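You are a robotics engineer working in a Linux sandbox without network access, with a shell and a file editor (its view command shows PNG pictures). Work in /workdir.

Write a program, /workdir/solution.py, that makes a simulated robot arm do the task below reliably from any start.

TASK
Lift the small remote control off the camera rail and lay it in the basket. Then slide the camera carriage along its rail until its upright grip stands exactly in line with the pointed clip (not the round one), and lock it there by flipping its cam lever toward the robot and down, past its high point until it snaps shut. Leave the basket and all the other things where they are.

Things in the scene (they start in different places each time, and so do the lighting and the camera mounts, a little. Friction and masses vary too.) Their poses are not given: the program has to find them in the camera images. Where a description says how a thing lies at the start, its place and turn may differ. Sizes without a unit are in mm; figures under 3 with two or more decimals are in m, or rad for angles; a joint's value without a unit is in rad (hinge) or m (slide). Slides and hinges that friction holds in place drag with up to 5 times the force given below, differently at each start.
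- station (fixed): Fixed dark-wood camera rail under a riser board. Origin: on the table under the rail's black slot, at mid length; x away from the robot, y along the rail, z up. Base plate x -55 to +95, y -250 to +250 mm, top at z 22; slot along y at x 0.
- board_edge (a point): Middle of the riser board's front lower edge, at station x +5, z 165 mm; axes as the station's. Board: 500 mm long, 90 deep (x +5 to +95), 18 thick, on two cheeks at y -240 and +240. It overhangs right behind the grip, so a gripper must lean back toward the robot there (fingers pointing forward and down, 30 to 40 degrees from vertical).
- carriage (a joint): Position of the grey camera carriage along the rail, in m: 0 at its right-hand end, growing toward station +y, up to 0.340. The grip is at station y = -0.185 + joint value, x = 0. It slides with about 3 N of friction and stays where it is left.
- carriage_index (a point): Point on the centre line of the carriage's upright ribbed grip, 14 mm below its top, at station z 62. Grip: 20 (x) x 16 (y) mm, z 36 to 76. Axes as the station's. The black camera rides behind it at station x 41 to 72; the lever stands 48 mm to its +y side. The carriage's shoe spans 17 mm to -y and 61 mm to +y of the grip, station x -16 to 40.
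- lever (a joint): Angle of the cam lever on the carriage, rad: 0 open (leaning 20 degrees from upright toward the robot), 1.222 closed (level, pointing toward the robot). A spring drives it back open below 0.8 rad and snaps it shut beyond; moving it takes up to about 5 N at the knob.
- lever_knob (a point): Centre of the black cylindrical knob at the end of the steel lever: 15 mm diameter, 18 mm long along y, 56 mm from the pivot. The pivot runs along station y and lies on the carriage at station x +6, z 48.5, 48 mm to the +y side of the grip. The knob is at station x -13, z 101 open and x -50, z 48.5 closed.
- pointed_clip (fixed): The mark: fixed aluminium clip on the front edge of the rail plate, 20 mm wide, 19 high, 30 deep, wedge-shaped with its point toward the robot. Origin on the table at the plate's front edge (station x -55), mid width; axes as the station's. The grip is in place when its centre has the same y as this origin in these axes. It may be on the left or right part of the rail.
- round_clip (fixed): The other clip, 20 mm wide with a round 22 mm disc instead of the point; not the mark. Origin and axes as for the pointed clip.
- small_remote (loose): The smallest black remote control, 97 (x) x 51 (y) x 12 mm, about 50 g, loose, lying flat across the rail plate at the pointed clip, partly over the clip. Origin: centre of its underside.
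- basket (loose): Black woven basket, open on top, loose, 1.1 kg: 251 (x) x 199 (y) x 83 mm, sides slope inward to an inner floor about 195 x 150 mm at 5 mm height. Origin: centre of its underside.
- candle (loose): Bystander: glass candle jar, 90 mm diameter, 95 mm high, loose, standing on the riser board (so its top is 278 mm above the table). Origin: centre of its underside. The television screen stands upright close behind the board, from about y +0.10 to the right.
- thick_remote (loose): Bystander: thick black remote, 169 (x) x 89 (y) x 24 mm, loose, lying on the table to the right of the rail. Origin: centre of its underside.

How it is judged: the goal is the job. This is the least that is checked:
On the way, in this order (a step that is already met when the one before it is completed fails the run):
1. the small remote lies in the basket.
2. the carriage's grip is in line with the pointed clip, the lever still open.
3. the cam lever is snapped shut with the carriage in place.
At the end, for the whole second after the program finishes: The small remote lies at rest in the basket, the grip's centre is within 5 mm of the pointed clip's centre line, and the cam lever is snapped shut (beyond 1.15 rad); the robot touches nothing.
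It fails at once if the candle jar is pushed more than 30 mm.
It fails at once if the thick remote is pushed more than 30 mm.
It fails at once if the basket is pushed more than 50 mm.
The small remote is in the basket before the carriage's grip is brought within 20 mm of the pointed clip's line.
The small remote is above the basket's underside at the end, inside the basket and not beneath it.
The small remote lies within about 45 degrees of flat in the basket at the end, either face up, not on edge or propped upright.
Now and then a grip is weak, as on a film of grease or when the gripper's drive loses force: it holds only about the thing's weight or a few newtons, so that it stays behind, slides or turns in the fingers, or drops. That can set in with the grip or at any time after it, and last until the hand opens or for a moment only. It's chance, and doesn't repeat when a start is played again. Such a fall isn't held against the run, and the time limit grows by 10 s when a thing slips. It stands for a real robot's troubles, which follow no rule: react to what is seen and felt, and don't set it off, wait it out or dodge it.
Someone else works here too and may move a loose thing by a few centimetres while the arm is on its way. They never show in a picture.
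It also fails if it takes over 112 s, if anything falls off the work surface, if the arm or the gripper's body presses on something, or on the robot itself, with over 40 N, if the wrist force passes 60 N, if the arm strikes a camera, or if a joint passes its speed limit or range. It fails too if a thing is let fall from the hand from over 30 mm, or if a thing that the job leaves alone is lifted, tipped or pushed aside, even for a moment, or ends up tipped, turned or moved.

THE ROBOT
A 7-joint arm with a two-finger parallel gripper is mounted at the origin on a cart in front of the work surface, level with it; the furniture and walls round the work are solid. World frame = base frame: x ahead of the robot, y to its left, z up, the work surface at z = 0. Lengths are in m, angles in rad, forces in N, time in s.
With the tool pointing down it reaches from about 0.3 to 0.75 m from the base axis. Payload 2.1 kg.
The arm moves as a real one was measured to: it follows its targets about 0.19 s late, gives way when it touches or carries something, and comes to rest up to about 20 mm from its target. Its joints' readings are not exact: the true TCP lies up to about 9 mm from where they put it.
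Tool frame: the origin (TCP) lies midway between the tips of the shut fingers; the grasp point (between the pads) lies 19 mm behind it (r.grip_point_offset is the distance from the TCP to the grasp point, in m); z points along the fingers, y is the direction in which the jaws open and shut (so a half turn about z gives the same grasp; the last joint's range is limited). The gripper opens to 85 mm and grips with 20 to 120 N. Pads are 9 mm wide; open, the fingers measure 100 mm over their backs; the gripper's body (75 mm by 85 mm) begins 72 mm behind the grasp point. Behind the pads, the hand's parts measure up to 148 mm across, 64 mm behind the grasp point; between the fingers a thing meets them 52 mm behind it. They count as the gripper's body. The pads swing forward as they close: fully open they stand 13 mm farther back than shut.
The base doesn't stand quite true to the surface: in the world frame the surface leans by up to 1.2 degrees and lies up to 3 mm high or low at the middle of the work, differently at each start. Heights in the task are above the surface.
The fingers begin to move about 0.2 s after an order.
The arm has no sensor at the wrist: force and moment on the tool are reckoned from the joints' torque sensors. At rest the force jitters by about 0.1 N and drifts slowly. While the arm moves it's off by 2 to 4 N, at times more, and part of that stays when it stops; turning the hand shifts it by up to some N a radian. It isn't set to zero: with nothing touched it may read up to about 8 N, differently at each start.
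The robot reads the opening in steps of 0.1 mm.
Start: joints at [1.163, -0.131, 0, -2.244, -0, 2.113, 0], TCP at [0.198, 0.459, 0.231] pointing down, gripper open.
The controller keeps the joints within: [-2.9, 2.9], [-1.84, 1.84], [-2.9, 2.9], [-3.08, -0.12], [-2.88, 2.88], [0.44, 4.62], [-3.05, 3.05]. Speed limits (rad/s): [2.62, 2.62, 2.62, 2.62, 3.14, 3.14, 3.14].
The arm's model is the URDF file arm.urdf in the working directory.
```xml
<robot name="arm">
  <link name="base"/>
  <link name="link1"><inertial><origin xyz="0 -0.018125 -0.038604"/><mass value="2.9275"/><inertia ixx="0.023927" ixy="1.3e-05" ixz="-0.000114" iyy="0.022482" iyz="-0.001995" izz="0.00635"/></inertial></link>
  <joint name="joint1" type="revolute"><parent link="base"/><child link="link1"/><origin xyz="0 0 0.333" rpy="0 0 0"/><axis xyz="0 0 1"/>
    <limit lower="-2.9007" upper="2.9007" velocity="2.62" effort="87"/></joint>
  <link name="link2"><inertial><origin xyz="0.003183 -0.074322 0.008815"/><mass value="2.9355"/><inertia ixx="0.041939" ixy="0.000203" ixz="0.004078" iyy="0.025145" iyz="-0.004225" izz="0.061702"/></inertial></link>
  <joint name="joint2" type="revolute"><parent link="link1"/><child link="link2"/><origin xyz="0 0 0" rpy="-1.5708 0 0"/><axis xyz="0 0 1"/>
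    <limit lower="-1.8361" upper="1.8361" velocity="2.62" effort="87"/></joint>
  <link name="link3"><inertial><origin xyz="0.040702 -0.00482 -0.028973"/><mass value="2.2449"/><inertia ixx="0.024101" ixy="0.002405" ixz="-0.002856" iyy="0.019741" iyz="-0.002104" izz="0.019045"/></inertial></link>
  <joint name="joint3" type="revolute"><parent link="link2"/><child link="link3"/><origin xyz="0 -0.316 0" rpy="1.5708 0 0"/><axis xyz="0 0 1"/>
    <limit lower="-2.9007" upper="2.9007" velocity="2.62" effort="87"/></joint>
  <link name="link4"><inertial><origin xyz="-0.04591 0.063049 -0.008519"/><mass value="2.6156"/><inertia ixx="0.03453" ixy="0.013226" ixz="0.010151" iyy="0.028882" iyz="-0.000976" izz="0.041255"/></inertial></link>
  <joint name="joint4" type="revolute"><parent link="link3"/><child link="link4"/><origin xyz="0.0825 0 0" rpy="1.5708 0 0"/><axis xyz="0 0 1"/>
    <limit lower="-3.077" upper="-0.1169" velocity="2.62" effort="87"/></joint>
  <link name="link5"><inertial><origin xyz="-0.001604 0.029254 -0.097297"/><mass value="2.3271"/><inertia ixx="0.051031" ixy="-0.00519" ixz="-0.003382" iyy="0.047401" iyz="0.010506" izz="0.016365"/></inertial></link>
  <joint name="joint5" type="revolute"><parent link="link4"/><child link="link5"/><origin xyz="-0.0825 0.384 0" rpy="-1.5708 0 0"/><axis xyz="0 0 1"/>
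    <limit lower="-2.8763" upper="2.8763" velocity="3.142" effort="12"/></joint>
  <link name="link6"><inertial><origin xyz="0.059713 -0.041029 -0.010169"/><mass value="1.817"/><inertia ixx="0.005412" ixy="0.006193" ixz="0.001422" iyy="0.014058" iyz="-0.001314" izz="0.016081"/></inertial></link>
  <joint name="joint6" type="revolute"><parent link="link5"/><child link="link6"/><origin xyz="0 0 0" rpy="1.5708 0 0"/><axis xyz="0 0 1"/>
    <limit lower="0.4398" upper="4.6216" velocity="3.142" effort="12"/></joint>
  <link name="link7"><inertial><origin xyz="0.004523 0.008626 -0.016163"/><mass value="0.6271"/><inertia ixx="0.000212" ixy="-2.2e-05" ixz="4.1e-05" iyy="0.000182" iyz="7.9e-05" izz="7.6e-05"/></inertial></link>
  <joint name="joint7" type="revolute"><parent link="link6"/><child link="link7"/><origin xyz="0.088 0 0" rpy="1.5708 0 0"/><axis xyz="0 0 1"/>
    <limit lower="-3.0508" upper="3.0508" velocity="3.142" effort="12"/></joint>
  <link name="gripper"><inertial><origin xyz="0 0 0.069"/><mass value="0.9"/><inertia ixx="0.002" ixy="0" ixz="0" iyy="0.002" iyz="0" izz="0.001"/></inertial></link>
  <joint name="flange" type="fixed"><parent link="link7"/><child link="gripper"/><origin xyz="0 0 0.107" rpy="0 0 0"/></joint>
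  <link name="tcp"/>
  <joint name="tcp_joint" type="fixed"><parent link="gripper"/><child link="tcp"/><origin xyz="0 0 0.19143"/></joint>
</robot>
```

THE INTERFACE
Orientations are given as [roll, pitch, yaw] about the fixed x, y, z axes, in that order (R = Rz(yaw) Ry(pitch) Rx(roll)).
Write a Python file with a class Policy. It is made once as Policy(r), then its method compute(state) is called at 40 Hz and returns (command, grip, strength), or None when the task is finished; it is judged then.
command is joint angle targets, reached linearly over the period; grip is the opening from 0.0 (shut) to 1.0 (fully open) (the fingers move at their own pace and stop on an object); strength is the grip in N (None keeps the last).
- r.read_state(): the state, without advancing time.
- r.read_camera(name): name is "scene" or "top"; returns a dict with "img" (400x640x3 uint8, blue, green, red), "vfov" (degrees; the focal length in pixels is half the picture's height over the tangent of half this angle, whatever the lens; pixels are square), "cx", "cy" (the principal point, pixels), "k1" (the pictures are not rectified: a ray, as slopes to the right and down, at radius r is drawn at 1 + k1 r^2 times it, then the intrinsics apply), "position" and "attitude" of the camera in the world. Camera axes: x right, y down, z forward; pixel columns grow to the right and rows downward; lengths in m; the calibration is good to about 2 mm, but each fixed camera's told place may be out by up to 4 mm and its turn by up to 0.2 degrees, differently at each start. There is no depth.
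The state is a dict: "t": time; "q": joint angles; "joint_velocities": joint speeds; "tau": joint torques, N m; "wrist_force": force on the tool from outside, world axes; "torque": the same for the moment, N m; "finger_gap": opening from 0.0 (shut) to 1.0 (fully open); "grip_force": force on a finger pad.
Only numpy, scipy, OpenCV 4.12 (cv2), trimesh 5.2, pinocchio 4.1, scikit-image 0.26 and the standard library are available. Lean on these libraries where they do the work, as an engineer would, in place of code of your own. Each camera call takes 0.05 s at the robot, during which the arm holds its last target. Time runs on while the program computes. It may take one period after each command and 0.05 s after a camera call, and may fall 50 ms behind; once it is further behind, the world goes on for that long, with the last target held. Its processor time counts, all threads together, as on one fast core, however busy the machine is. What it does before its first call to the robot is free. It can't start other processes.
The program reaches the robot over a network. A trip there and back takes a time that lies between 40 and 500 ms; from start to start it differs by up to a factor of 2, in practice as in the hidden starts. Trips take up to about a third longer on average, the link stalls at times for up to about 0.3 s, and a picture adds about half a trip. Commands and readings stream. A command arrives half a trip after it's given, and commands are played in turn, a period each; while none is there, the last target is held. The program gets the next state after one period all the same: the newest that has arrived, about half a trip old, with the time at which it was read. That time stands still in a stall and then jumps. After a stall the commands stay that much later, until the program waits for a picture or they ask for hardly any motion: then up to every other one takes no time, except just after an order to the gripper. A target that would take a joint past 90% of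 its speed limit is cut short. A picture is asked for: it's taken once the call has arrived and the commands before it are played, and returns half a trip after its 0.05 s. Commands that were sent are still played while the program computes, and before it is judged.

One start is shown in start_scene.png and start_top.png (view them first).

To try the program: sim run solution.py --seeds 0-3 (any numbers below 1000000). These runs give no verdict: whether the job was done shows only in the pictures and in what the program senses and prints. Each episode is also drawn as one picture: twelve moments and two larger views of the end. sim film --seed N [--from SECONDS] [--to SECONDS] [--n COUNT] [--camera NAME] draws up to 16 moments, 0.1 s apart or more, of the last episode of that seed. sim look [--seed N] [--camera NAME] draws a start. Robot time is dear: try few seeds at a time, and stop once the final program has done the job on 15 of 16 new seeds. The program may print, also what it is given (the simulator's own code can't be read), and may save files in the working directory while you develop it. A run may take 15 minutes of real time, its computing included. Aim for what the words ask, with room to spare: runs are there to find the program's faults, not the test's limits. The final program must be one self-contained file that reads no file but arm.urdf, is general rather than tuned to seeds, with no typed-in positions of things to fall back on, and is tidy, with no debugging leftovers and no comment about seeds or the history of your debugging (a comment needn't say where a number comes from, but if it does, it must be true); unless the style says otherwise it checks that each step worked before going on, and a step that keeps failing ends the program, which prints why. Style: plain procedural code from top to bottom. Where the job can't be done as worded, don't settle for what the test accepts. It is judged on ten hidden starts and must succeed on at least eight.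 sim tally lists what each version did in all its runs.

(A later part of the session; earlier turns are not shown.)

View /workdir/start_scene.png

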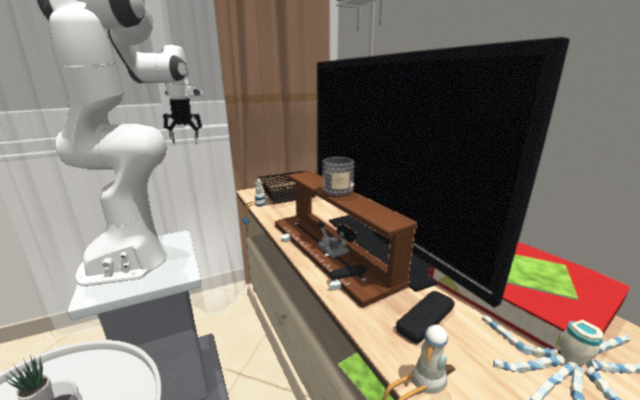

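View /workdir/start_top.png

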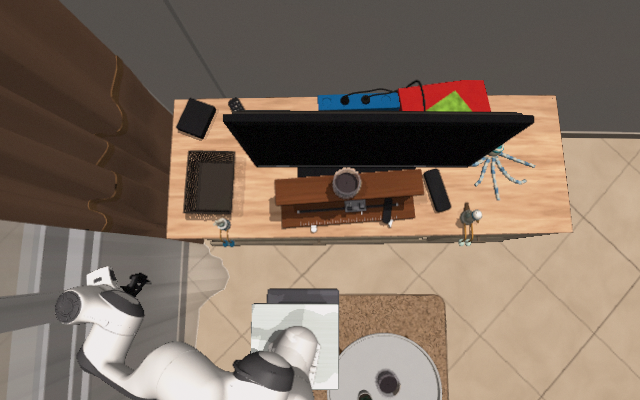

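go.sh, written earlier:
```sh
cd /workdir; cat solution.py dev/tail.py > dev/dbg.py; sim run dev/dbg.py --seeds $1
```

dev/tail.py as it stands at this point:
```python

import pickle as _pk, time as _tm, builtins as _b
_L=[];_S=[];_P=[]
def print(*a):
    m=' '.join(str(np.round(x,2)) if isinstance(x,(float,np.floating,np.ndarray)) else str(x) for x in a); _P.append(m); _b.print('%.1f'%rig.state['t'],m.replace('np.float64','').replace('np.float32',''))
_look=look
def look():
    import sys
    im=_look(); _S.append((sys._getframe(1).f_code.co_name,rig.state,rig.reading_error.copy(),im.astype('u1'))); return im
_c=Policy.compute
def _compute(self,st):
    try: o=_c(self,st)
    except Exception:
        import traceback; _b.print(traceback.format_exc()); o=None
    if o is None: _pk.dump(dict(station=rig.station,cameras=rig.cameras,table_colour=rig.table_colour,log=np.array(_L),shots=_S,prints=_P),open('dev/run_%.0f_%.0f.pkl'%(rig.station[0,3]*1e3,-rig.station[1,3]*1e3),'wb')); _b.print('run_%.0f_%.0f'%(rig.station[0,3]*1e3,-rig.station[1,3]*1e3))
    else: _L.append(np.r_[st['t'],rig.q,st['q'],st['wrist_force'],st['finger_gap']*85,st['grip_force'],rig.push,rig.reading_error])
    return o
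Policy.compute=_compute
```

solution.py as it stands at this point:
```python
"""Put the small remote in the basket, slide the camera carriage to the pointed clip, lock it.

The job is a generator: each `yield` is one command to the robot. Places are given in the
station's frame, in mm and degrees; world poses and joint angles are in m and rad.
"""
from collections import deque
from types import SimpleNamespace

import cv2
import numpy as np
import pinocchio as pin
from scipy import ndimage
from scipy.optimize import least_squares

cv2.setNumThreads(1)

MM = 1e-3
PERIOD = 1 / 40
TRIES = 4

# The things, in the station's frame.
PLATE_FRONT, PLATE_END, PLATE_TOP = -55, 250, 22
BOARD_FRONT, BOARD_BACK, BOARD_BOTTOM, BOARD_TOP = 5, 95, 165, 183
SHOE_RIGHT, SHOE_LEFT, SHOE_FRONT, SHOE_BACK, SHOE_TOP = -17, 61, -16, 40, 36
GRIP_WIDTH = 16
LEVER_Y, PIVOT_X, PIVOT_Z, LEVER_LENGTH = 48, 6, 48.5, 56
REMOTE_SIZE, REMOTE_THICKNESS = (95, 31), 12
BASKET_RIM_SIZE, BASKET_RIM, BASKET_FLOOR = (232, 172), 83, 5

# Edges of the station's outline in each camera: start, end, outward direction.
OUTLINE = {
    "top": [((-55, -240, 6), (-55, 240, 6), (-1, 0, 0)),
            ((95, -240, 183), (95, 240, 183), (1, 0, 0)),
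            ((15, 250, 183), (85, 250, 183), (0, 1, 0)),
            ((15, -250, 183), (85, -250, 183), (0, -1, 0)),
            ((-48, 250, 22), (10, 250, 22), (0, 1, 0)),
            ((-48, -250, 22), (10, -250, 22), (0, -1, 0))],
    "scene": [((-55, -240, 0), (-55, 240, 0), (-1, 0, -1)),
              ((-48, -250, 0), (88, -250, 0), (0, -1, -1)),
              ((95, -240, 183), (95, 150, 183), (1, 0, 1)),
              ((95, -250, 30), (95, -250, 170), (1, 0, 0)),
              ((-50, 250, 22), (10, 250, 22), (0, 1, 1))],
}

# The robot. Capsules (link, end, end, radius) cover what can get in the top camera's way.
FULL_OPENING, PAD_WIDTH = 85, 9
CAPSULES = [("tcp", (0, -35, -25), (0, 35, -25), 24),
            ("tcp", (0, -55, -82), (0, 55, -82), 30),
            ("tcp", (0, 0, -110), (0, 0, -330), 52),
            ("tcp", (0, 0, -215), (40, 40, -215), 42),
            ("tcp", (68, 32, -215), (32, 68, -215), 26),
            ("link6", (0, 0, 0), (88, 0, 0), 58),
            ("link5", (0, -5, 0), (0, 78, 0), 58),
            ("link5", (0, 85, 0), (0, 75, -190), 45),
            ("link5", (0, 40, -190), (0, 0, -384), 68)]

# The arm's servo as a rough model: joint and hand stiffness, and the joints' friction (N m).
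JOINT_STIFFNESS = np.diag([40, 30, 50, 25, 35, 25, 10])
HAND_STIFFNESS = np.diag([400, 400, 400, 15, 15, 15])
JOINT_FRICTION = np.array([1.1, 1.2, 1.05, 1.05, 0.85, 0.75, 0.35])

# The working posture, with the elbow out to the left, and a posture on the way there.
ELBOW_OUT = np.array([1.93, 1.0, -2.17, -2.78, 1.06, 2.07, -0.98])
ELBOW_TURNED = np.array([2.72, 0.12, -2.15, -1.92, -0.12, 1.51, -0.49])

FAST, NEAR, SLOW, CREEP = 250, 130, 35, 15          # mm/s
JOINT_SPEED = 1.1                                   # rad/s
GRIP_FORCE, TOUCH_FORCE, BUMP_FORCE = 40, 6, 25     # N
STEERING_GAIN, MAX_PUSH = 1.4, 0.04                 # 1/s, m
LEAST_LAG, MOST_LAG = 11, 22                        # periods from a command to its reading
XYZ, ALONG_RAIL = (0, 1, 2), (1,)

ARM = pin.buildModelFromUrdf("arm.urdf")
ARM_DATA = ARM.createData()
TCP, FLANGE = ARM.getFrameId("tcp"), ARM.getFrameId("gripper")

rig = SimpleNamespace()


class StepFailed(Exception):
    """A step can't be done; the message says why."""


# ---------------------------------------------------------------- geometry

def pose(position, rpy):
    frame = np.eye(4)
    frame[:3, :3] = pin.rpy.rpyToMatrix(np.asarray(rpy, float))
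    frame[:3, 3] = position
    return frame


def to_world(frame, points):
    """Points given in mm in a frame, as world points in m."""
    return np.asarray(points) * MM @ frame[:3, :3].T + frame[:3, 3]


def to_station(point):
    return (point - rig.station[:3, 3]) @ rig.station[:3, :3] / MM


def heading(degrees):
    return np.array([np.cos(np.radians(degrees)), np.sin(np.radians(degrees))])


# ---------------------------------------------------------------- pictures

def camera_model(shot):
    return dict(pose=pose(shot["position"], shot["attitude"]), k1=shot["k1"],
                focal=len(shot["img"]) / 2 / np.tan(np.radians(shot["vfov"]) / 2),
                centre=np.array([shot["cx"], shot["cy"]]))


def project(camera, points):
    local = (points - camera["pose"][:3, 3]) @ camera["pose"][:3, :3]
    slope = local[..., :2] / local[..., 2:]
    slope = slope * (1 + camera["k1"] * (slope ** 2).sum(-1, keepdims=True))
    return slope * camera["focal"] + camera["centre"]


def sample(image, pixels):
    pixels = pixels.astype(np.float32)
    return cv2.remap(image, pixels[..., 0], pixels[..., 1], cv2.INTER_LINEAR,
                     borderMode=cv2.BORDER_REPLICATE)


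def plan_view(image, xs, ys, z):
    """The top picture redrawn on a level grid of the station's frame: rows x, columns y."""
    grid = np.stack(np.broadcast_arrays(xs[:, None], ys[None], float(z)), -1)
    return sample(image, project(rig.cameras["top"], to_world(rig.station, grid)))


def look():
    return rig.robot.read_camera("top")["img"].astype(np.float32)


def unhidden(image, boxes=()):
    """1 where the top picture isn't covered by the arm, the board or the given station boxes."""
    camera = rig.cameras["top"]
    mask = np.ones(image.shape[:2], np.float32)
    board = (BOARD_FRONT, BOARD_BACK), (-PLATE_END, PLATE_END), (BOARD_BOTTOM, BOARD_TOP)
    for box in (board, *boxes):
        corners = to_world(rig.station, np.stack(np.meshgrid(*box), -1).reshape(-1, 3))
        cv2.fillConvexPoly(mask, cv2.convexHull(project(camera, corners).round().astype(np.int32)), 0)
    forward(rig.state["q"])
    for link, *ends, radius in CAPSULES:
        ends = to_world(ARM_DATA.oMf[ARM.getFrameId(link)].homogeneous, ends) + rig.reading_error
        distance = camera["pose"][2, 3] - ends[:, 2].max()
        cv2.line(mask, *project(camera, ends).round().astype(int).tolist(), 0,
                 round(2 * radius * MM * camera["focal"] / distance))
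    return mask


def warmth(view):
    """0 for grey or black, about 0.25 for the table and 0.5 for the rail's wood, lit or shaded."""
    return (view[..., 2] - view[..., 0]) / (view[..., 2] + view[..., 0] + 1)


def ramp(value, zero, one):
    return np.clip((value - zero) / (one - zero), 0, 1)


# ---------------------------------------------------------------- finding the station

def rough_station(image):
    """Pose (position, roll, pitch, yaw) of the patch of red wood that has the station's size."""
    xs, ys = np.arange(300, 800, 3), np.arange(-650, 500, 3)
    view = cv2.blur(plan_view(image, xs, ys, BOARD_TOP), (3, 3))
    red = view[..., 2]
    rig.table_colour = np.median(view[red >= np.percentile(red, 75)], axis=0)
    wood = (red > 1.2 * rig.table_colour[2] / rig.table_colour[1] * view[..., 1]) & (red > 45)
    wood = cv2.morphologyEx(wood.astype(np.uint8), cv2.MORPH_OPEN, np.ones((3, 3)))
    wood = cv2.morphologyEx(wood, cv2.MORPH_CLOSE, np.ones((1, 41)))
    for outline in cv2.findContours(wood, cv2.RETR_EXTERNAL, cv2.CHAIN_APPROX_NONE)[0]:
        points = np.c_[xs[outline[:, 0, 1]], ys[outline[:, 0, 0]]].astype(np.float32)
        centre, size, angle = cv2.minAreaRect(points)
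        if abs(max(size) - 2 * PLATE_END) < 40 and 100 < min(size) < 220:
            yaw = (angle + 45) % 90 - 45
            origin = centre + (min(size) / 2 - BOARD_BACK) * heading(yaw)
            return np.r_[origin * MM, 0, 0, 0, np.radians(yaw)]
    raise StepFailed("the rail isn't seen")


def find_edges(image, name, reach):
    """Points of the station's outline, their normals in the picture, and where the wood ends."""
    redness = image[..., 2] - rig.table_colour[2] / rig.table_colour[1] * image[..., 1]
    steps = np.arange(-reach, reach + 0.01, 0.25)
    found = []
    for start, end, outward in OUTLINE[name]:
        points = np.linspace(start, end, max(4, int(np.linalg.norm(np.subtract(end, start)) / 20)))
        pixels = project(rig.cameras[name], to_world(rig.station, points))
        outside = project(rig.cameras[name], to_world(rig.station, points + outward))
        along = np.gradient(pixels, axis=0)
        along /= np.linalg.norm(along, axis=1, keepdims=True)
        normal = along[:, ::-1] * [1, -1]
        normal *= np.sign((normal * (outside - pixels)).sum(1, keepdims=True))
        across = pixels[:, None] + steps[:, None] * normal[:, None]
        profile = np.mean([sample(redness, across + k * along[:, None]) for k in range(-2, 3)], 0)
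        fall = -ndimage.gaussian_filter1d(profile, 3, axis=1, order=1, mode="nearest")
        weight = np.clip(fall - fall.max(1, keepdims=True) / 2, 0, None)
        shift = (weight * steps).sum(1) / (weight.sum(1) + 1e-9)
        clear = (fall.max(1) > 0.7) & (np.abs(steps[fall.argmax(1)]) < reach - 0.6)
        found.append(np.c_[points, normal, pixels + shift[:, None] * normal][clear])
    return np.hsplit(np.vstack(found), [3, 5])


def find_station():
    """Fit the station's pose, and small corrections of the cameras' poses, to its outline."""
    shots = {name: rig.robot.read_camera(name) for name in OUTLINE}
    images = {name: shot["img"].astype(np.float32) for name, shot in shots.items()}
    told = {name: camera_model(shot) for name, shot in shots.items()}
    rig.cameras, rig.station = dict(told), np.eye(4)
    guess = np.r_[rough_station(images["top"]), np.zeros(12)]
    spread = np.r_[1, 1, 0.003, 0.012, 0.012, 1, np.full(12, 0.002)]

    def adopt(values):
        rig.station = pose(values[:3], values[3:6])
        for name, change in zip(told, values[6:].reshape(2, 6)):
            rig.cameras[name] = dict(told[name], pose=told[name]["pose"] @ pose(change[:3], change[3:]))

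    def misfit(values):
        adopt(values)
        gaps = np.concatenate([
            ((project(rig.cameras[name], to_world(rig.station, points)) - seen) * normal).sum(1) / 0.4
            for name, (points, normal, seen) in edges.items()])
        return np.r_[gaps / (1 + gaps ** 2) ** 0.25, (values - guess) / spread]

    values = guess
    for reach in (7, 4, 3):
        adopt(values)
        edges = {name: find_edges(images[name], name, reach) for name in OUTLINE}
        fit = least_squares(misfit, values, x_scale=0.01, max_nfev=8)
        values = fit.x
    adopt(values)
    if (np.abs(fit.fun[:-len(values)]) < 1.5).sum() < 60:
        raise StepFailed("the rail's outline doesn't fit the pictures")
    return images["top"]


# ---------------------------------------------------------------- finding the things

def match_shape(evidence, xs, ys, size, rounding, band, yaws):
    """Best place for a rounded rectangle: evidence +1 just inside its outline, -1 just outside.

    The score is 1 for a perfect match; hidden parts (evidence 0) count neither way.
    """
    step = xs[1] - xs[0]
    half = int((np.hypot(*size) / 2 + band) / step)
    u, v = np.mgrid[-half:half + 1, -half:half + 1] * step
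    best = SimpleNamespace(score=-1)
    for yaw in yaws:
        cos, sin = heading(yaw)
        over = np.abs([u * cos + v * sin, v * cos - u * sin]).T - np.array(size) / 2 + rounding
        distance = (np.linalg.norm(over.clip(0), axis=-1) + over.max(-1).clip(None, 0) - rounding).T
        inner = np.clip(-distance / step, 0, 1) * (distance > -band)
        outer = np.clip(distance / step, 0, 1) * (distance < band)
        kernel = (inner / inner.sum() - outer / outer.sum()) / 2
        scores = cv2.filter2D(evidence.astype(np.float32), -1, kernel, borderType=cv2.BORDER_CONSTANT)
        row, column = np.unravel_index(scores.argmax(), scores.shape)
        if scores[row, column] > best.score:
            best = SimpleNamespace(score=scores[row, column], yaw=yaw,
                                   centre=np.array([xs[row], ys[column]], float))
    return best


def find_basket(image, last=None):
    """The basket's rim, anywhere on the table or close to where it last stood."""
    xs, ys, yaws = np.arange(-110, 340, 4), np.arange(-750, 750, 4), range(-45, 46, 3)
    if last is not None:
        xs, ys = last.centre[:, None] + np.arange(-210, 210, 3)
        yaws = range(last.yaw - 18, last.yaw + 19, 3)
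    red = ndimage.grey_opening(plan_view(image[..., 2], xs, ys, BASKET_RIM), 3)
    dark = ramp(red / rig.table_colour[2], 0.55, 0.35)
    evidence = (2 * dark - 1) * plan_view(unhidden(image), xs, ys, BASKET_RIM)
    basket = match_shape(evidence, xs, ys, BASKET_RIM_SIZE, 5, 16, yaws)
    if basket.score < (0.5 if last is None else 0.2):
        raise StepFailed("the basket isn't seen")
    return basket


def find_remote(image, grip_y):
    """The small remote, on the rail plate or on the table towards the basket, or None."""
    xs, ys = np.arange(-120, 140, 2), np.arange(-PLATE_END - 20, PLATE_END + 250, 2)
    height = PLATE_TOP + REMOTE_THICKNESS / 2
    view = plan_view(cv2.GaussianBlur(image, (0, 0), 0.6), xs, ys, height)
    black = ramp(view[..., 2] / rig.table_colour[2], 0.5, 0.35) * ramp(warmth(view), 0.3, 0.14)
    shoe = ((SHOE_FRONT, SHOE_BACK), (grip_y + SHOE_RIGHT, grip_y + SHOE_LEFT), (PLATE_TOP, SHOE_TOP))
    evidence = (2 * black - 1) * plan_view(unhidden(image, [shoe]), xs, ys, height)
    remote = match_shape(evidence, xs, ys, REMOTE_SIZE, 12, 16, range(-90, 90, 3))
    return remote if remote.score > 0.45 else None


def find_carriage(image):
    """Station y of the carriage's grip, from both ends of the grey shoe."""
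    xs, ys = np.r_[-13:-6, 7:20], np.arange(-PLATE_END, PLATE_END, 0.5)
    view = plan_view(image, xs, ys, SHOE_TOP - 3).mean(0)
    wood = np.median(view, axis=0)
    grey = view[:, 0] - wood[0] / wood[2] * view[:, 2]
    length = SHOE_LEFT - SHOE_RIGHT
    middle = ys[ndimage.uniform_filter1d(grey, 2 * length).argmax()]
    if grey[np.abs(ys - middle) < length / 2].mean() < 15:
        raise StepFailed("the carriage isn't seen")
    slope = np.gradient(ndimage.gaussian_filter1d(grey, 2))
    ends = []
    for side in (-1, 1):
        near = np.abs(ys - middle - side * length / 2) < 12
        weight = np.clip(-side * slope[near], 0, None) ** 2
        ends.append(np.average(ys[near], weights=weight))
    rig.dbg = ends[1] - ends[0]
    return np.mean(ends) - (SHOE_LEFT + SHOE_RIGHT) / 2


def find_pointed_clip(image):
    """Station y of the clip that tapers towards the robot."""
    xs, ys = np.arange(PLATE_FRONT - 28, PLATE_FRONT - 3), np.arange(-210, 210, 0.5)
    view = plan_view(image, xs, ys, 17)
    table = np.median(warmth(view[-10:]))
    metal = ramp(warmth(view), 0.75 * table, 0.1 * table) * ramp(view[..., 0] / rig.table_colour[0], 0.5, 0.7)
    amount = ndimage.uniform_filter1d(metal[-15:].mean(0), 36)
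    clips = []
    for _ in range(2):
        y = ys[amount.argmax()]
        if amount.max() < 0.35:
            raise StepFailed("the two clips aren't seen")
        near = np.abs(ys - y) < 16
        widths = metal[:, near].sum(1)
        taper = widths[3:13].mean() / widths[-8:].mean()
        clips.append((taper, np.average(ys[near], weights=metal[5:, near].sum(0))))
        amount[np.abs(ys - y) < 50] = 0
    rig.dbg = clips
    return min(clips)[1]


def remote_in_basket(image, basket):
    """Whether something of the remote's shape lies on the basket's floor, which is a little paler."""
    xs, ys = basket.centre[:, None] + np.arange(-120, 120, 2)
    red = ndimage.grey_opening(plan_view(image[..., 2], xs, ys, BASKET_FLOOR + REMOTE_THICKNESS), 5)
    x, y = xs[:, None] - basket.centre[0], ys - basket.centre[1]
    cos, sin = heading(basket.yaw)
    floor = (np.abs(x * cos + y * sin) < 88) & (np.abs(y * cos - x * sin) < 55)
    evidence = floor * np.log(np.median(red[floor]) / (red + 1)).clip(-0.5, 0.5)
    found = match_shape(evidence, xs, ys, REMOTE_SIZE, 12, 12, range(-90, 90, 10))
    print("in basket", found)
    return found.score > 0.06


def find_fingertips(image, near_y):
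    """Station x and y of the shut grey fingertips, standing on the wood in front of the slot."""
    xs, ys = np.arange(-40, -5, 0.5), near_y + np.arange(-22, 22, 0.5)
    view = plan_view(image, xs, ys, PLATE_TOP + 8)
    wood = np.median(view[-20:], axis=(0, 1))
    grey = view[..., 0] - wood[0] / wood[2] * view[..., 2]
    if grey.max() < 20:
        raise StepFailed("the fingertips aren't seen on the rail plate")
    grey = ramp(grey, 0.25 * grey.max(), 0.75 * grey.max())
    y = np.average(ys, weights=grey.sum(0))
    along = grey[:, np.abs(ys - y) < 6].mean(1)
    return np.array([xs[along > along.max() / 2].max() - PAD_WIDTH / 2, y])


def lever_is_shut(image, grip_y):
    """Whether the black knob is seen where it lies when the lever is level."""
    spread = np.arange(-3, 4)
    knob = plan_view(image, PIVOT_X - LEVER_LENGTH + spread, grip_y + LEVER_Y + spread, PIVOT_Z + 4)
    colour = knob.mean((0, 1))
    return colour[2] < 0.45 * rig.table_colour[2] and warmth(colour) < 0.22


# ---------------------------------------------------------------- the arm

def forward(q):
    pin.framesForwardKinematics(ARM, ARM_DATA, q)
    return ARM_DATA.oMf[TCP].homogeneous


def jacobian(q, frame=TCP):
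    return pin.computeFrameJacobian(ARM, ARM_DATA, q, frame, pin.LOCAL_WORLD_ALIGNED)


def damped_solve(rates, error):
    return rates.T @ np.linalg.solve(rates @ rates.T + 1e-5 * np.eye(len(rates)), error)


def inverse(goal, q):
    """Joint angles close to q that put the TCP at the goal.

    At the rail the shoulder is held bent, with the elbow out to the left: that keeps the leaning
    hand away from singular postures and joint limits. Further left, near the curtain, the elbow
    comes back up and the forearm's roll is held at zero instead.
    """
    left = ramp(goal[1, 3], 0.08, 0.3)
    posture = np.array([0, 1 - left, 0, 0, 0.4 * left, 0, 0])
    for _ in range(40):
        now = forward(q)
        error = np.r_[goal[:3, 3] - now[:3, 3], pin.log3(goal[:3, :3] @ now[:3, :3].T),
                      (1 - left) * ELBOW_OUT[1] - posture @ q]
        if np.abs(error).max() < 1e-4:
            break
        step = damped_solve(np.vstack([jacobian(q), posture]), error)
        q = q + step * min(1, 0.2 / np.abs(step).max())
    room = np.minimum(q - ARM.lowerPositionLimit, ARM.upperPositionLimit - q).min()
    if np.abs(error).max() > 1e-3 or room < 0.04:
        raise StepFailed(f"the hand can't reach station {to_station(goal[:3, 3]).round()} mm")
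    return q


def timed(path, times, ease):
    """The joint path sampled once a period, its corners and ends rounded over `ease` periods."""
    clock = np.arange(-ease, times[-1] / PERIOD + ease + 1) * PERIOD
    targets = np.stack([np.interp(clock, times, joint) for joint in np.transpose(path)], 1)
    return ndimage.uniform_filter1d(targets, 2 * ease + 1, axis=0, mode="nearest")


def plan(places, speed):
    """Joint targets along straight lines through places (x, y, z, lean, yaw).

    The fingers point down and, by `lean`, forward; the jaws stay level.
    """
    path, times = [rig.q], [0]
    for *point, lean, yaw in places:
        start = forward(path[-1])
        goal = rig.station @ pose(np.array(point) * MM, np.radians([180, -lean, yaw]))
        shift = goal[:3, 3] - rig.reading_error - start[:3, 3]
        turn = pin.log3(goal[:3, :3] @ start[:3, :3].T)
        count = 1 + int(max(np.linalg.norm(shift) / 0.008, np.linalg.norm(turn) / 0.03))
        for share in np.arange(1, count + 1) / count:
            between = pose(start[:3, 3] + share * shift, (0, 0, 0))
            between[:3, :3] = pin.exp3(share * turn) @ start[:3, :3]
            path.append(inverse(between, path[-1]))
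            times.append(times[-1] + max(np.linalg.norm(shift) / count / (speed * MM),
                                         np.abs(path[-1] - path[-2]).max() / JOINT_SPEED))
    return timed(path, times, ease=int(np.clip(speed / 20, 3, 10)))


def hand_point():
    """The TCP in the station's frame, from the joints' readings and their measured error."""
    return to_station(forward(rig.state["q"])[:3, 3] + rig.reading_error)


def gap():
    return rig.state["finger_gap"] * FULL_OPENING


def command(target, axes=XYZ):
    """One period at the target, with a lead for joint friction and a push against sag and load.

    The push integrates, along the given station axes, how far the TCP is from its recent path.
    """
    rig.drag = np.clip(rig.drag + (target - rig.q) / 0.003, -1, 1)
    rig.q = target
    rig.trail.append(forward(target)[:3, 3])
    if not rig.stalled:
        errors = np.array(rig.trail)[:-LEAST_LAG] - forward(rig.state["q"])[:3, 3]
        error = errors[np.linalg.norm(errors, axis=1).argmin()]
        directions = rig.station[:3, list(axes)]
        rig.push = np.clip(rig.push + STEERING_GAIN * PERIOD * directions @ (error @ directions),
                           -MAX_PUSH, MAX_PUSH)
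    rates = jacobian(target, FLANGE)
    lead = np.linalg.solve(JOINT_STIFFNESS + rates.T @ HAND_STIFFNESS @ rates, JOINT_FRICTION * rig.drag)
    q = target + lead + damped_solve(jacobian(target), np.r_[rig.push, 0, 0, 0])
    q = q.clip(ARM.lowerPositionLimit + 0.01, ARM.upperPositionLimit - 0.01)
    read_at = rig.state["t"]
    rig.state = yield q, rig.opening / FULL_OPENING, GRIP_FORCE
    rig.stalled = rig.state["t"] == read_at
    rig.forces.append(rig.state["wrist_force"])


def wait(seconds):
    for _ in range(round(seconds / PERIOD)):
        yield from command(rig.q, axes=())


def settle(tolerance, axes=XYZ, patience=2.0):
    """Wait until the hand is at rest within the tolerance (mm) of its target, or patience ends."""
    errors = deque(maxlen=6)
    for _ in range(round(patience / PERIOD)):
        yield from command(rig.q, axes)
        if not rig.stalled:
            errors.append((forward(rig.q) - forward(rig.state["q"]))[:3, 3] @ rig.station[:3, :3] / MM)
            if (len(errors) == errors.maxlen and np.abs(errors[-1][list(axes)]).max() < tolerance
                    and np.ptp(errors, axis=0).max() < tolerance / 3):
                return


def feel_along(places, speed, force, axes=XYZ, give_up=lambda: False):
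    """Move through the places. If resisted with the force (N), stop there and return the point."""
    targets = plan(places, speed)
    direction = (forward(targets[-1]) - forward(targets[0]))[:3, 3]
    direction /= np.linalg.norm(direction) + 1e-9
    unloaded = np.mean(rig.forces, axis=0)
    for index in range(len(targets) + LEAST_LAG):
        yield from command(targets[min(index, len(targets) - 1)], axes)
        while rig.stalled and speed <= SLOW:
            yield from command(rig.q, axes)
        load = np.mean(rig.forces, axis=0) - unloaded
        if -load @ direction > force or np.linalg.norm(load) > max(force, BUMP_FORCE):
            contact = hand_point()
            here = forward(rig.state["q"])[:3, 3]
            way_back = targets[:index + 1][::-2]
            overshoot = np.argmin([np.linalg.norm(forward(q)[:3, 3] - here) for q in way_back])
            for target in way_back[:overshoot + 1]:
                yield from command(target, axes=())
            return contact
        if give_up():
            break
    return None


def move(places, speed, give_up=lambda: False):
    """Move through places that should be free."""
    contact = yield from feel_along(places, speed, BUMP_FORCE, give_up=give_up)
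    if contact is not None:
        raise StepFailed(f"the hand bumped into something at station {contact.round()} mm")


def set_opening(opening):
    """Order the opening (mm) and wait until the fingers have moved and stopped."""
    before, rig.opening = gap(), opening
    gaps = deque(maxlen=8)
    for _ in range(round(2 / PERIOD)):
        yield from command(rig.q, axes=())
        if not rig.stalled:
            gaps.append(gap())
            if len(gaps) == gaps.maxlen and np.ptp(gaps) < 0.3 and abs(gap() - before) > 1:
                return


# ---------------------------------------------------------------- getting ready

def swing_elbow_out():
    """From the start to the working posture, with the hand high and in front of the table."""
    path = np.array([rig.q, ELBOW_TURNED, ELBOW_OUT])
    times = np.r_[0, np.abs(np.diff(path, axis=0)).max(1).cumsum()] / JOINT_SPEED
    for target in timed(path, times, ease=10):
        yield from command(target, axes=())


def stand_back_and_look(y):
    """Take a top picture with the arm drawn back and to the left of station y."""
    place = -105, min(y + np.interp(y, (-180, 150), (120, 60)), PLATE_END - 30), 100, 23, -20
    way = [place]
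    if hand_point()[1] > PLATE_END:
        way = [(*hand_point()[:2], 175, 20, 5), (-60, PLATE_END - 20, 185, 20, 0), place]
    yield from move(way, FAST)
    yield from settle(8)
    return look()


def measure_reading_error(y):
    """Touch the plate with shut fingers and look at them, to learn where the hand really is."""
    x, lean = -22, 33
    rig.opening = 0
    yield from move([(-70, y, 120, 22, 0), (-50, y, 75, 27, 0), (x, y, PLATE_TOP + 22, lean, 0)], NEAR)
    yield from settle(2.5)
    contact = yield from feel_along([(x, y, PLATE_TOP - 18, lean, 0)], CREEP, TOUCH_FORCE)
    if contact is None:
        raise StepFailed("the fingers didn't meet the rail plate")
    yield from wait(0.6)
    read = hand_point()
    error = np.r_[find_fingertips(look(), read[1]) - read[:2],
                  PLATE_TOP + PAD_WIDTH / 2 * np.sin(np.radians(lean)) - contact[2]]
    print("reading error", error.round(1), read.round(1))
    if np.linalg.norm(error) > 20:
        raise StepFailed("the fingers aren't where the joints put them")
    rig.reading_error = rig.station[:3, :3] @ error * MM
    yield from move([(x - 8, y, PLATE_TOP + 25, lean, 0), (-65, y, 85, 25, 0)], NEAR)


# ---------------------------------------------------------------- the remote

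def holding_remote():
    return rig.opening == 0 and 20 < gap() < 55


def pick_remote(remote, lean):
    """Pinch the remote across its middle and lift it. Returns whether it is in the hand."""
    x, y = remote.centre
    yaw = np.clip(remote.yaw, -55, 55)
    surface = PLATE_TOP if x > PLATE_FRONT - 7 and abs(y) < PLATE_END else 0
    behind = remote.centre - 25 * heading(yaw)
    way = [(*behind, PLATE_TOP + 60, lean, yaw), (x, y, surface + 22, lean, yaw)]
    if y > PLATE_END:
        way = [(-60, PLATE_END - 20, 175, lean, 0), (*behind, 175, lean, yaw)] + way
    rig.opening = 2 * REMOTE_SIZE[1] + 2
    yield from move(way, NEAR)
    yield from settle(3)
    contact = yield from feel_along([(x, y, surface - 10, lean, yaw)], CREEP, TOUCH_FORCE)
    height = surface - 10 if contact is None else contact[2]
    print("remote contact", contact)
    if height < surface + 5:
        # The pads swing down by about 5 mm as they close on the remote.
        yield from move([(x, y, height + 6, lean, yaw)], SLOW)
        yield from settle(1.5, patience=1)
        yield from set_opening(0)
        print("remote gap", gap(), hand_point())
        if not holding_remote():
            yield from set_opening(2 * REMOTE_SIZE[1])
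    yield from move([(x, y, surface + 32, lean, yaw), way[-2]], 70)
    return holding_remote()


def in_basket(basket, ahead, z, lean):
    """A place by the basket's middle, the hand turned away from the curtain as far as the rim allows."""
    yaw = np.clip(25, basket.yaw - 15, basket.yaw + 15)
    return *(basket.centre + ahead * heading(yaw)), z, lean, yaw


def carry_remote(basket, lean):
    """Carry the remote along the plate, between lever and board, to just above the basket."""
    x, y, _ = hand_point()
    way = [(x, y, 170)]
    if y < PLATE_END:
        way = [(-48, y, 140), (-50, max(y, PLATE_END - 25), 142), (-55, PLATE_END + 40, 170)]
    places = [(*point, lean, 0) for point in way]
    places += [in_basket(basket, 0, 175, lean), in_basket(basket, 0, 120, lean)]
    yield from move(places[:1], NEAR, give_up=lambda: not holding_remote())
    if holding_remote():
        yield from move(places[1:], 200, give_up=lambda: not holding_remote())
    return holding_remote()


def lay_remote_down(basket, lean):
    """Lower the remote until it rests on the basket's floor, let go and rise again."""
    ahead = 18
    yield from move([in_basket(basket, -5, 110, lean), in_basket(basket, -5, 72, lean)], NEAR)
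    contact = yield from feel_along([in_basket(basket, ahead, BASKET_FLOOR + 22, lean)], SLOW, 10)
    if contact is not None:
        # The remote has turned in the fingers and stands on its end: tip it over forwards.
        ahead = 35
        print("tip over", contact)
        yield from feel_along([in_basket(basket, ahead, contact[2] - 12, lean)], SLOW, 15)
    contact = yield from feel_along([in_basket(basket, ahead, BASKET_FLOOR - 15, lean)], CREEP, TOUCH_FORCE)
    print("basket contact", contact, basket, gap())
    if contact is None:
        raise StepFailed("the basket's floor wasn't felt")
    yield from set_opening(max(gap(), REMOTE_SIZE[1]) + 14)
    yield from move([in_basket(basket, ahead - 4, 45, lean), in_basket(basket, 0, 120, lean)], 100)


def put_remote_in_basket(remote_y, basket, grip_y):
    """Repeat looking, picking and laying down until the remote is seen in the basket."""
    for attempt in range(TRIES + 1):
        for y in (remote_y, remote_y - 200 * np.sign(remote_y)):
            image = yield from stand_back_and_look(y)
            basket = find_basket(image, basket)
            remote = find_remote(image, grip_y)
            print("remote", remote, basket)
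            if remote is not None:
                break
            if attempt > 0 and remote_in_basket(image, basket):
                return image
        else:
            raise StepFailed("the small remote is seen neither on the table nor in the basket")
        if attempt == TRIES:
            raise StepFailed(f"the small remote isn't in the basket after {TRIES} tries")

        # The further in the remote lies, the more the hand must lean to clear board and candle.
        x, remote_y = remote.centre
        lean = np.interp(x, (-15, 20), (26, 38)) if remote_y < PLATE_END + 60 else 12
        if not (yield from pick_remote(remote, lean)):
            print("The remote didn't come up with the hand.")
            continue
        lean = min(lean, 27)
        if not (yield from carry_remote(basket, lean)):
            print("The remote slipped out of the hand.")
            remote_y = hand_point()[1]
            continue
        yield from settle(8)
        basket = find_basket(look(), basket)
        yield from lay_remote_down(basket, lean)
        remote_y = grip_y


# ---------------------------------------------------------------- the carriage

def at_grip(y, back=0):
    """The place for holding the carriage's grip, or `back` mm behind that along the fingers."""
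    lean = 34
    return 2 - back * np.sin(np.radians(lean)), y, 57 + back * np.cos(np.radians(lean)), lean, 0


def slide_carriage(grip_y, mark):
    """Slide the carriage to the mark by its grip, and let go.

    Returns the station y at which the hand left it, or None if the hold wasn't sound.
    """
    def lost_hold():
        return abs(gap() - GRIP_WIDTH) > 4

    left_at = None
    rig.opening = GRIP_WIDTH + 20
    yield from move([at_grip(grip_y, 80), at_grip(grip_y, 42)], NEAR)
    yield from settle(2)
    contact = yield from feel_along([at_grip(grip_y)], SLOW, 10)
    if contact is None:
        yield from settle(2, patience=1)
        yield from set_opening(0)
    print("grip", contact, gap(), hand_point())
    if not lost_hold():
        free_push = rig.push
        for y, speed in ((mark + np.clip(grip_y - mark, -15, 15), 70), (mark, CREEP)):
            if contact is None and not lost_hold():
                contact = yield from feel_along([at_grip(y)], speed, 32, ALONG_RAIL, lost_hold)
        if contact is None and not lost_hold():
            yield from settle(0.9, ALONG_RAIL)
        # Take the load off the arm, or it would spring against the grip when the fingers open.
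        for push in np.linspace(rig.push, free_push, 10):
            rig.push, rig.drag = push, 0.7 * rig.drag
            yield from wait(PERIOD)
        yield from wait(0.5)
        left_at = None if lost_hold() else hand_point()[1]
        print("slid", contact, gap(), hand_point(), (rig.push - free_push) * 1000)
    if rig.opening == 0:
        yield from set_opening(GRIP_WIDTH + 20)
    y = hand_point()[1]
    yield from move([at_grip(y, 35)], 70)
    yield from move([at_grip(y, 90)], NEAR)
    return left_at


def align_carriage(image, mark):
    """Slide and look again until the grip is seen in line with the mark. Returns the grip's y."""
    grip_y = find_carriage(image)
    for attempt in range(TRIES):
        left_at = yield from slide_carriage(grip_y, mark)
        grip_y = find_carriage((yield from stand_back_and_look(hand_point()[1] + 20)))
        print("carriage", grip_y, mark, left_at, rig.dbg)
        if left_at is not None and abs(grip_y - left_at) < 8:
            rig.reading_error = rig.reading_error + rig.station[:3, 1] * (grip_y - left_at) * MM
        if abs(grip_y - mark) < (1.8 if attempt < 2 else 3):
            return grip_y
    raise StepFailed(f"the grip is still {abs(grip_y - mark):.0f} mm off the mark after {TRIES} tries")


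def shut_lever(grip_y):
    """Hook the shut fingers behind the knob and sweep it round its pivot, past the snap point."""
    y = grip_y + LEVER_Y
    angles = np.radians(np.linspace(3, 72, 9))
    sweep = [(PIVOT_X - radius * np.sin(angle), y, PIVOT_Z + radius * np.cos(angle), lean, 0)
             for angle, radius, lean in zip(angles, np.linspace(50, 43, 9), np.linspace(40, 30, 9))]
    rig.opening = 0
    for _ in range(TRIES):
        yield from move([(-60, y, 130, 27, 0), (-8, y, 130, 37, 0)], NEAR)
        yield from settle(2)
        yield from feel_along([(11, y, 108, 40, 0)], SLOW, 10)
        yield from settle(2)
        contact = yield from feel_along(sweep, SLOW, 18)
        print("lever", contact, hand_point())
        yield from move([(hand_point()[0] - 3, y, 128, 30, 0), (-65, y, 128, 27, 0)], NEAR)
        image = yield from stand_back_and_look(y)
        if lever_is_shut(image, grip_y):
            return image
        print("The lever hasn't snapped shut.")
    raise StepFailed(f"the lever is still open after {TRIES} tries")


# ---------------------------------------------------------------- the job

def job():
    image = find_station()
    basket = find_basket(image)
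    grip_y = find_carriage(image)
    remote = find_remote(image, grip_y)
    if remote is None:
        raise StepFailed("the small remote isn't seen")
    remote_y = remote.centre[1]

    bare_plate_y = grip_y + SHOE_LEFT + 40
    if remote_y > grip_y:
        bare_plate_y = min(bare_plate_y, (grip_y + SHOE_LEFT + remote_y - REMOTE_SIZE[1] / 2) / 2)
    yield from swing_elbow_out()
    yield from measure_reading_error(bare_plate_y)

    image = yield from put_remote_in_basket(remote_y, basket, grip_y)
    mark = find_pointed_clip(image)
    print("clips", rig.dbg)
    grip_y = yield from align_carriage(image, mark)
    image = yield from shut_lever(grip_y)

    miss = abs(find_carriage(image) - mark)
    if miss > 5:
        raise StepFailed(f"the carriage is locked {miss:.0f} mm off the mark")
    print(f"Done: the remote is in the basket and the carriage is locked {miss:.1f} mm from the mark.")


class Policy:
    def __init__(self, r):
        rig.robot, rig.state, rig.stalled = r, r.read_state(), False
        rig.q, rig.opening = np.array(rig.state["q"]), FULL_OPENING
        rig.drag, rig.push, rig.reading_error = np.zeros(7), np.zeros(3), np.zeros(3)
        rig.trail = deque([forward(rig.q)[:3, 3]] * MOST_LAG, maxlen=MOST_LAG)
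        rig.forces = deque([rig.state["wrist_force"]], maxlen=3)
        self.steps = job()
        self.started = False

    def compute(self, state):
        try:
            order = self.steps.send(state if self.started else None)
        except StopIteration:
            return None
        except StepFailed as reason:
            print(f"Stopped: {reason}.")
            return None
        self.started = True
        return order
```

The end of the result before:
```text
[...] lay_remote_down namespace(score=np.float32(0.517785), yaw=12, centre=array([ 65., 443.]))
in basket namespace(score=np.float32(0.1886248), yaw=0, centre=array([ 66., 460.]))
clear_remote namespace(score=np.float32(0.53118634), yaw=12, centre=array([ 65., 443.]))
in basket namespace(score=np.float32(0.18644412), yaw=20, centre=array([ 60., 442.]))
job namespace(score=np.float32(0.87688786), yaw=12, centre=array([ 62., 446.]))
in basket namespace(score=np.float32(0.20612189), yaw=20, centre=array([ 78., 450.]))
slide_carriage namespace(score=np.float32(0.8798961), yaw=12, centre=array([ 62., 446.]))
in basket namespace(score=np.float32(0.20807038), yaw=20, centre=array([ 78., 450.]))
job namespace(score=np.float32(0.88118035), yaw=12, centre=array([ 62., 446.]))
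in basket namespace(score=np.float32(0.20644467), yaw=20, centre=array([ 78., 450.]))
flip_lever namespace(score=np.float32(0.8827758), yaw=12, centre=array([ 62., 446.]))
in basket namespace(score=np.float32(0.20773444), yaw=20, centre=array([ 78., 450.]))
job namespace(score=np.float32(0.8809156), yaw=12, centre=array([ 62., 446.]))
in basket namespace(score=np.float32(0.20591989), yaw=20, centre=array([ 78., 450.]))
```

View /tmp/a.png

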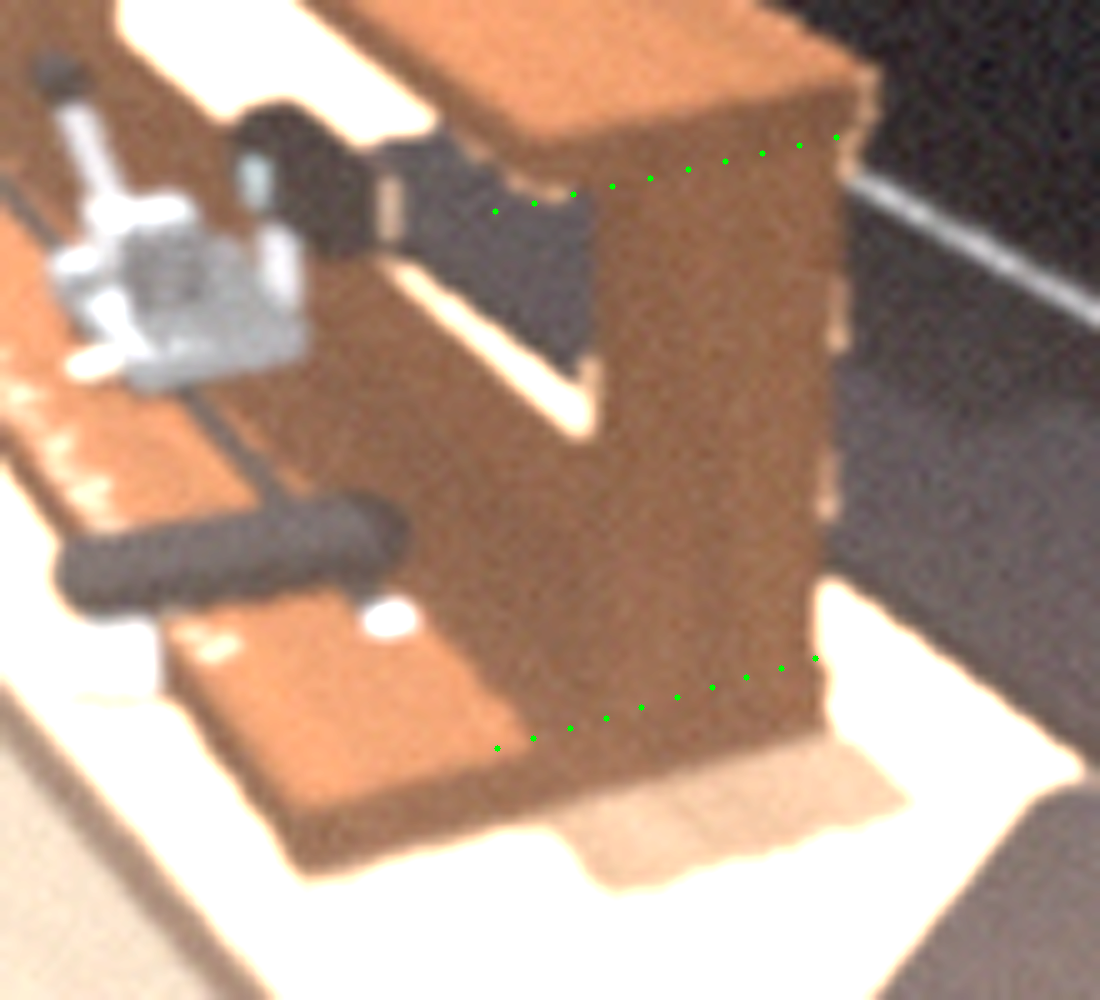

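```bash
cd /workdir; python3 - <<'E'
s=open('solution.py').read()
a=s.index('def carry_remote'); b=s.index('def lay_remote_down')
s=s[:a]+'''def carry_remote(basket, lean):
    """Carry the remote along the plate, between lever and board, to just above the basket.

    Stops and returns False if it is lost over the plate.
    """
    def lost_early():
        return not holding_remote() and hand_point()[1] < PLATE_END - 20

    x, y, _ = hand_point()
    way = [(x, y, 170)]
    if y < PLATE_END:
        way = [(-48, y, 140), (-50, max(y, PLATE_END - 25), 142), (-55, PLATE_END + 40, 170)]
    places = [(*point, lean, 0) for point in way]
    places += [in_basket(basket, 0, 175, lean), in_basket(basket, 0, 120, lean)]
    yield from move(places[:1], NEAR, lost_early)
    if not lost_early():
        yield from move(places[1:], 200, lost_early)
    return not lost_early()


'''+s[b:]
s=s.replace('''until the remote is seen in the basket."""
''','''until the remote is seen in the basket.

    Returns a picture of the cleared rail, taken while the arm was away at the basket.
    """
    cleared_rail = None
''')
s=s.replace('''            if attempt > 0 and remote_in_basket(image, basket):
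                return image''','''            if cleared_rail is not None and remote_in_basket(image, basket):
                return cleared_rail''')
a=s.index('        if not (yield from carry_remote'); b=s.index('# ---------------------------------------------------------------- the carriage')
s=s[:a]+'''        if (yield from carry_remote(basket, lean)):
            yield from settle(8)
            cleared_rail = look()
            basket = find_basket(cleared_rail, basket)
        if holding_remote():
            yield from lay_remote_down(basket, lean)
            remote_y = grip_y
        else:
            print("The remote slipped out of the hand.")
            remote_y = hand_point()[1]


'''+s[b:]
s=s.replace("def align_carriage(image, mark):","def align_carriage(grip_y, mark):").replace("    grip_y = find_carriage(image)\n    for attempt","    for attempt").replace("align_carriage(image, mark)","align_carriage(find_carriage(image), mark)")
open('solution.py','w').write(s)
E
sed -i 's/sys._getframe(1).f_code.co_name/sys._getframe(2).f_code.co_name/' dev/tail.py; time bash dev/go.sh 7-8
```

```text
seed 7: ran (62.38 s, 0.31 s of it while the program computed)
  peaks (forces smoothed over 0.04 s; joint_speed as a share of its limit): {'wrist_N': 20.03, 'joint_speed': 0.42}
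  printed:
    10.8 reading error [-9.5 -0.4 -6.1] [-30.   62.9  34.9]
    15.6 remote namespace(score=(0.79236954), yaw=-3, centre=array([ -26., -166.])) namespace(score=(0.77495503), yaw=-3, centre=array([ 86., 442.]))
    21.0 remote contact [ -25.94 -166.26   19.24]
    23.5 remote gap 27.07 [ -27.91 -163.17   27.3 ]
    24.9 The remote didn't come up with the hand.
    26.6 remote namespace(score=(0.7842858), yaw=0, centre=array([ -26., -158.])) namespace(score=(0.77462566), yaw=-3, centre=array([ 86., 442.]))
    33.1 remote contact [ -30.83 -155.85   19.15]
    35.6 remote gap 26.96 [ -28.   -154.94   27.83]
    49.1 basket contact [106.87 438.86   9.71] namespace(score=(0.48324075), yaw=-3, centre=array([ 86., 433.])) 26.96
    55.1 remote namespace(score=(0.463229), yaw=-90, centre=array([-14., 416.])) namespace(score=(0.7796857), yaw=-3, centre=array([ 86., 442.]))
    60.9 Stopped: the hand bumped into something at station [-19. 424.  45.] mm.
    run_490_124
seed 8: ran (71.58 s, 0.54 s of it while the program computed)
  peaks (forces smoothed over 0.04 s; joint_speed as a share of its limit): {'wrist_N': 20.41, 'joint_speed': 0.42}
  printed:
    11.3 reading error [-5.2  2.5 -2.6] [-28.8  59.   29.3]
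    14.9 remote namespace(score=(0.80047065), yaw=-24, centre=array([-26., 132.])) namespace(score=(0.94524443), yaw=-9, centre=array([133., 402.]))
    21.5 remote contact [-29.18 130.95  19.62]
    24.0 remote gap 27.18 [-28.06 132.84  26.4 ]
    36.3 basket contact [154.03 405.43  11.67] namespace(score=(0.57987714), yaw=-9, centre=array([133., 402.])) 27.18
    42.4 remote None namespace(score=(0.94495696), yaw=-9, centre=array([133., 402.]))
    42.4 in basket namespace(score=(0.22192572), yaw=10, centre=array([149., 398.]))
    42.4 clips [((0.78441715), (-165.29883389789558)), ((0.4817819), (126.10206936302603))]
    47.8 grip None 14.36 [  2.65 -40.98  56.86]
    53.4 slid None 14.25 [  2.94 125.48  57.63] [0. 0. 0.]
    58.1 carriage 124.66 126.1 125.48 79.29
    66.7 lever None [-35.59 173.74  58.62]
    69.8 Done: the remote is in the basket and the carriage is locked 1.6 mm from the mark.
    run_484_107
seed 7 drawn, picture: /workdir/pics/film_19_7.png
seed 8 drawn, picture: /workdir/pics/film_19_8.png
2 run

real	4m18.355s
user	0m0.050s
sys	0m0.024s
```

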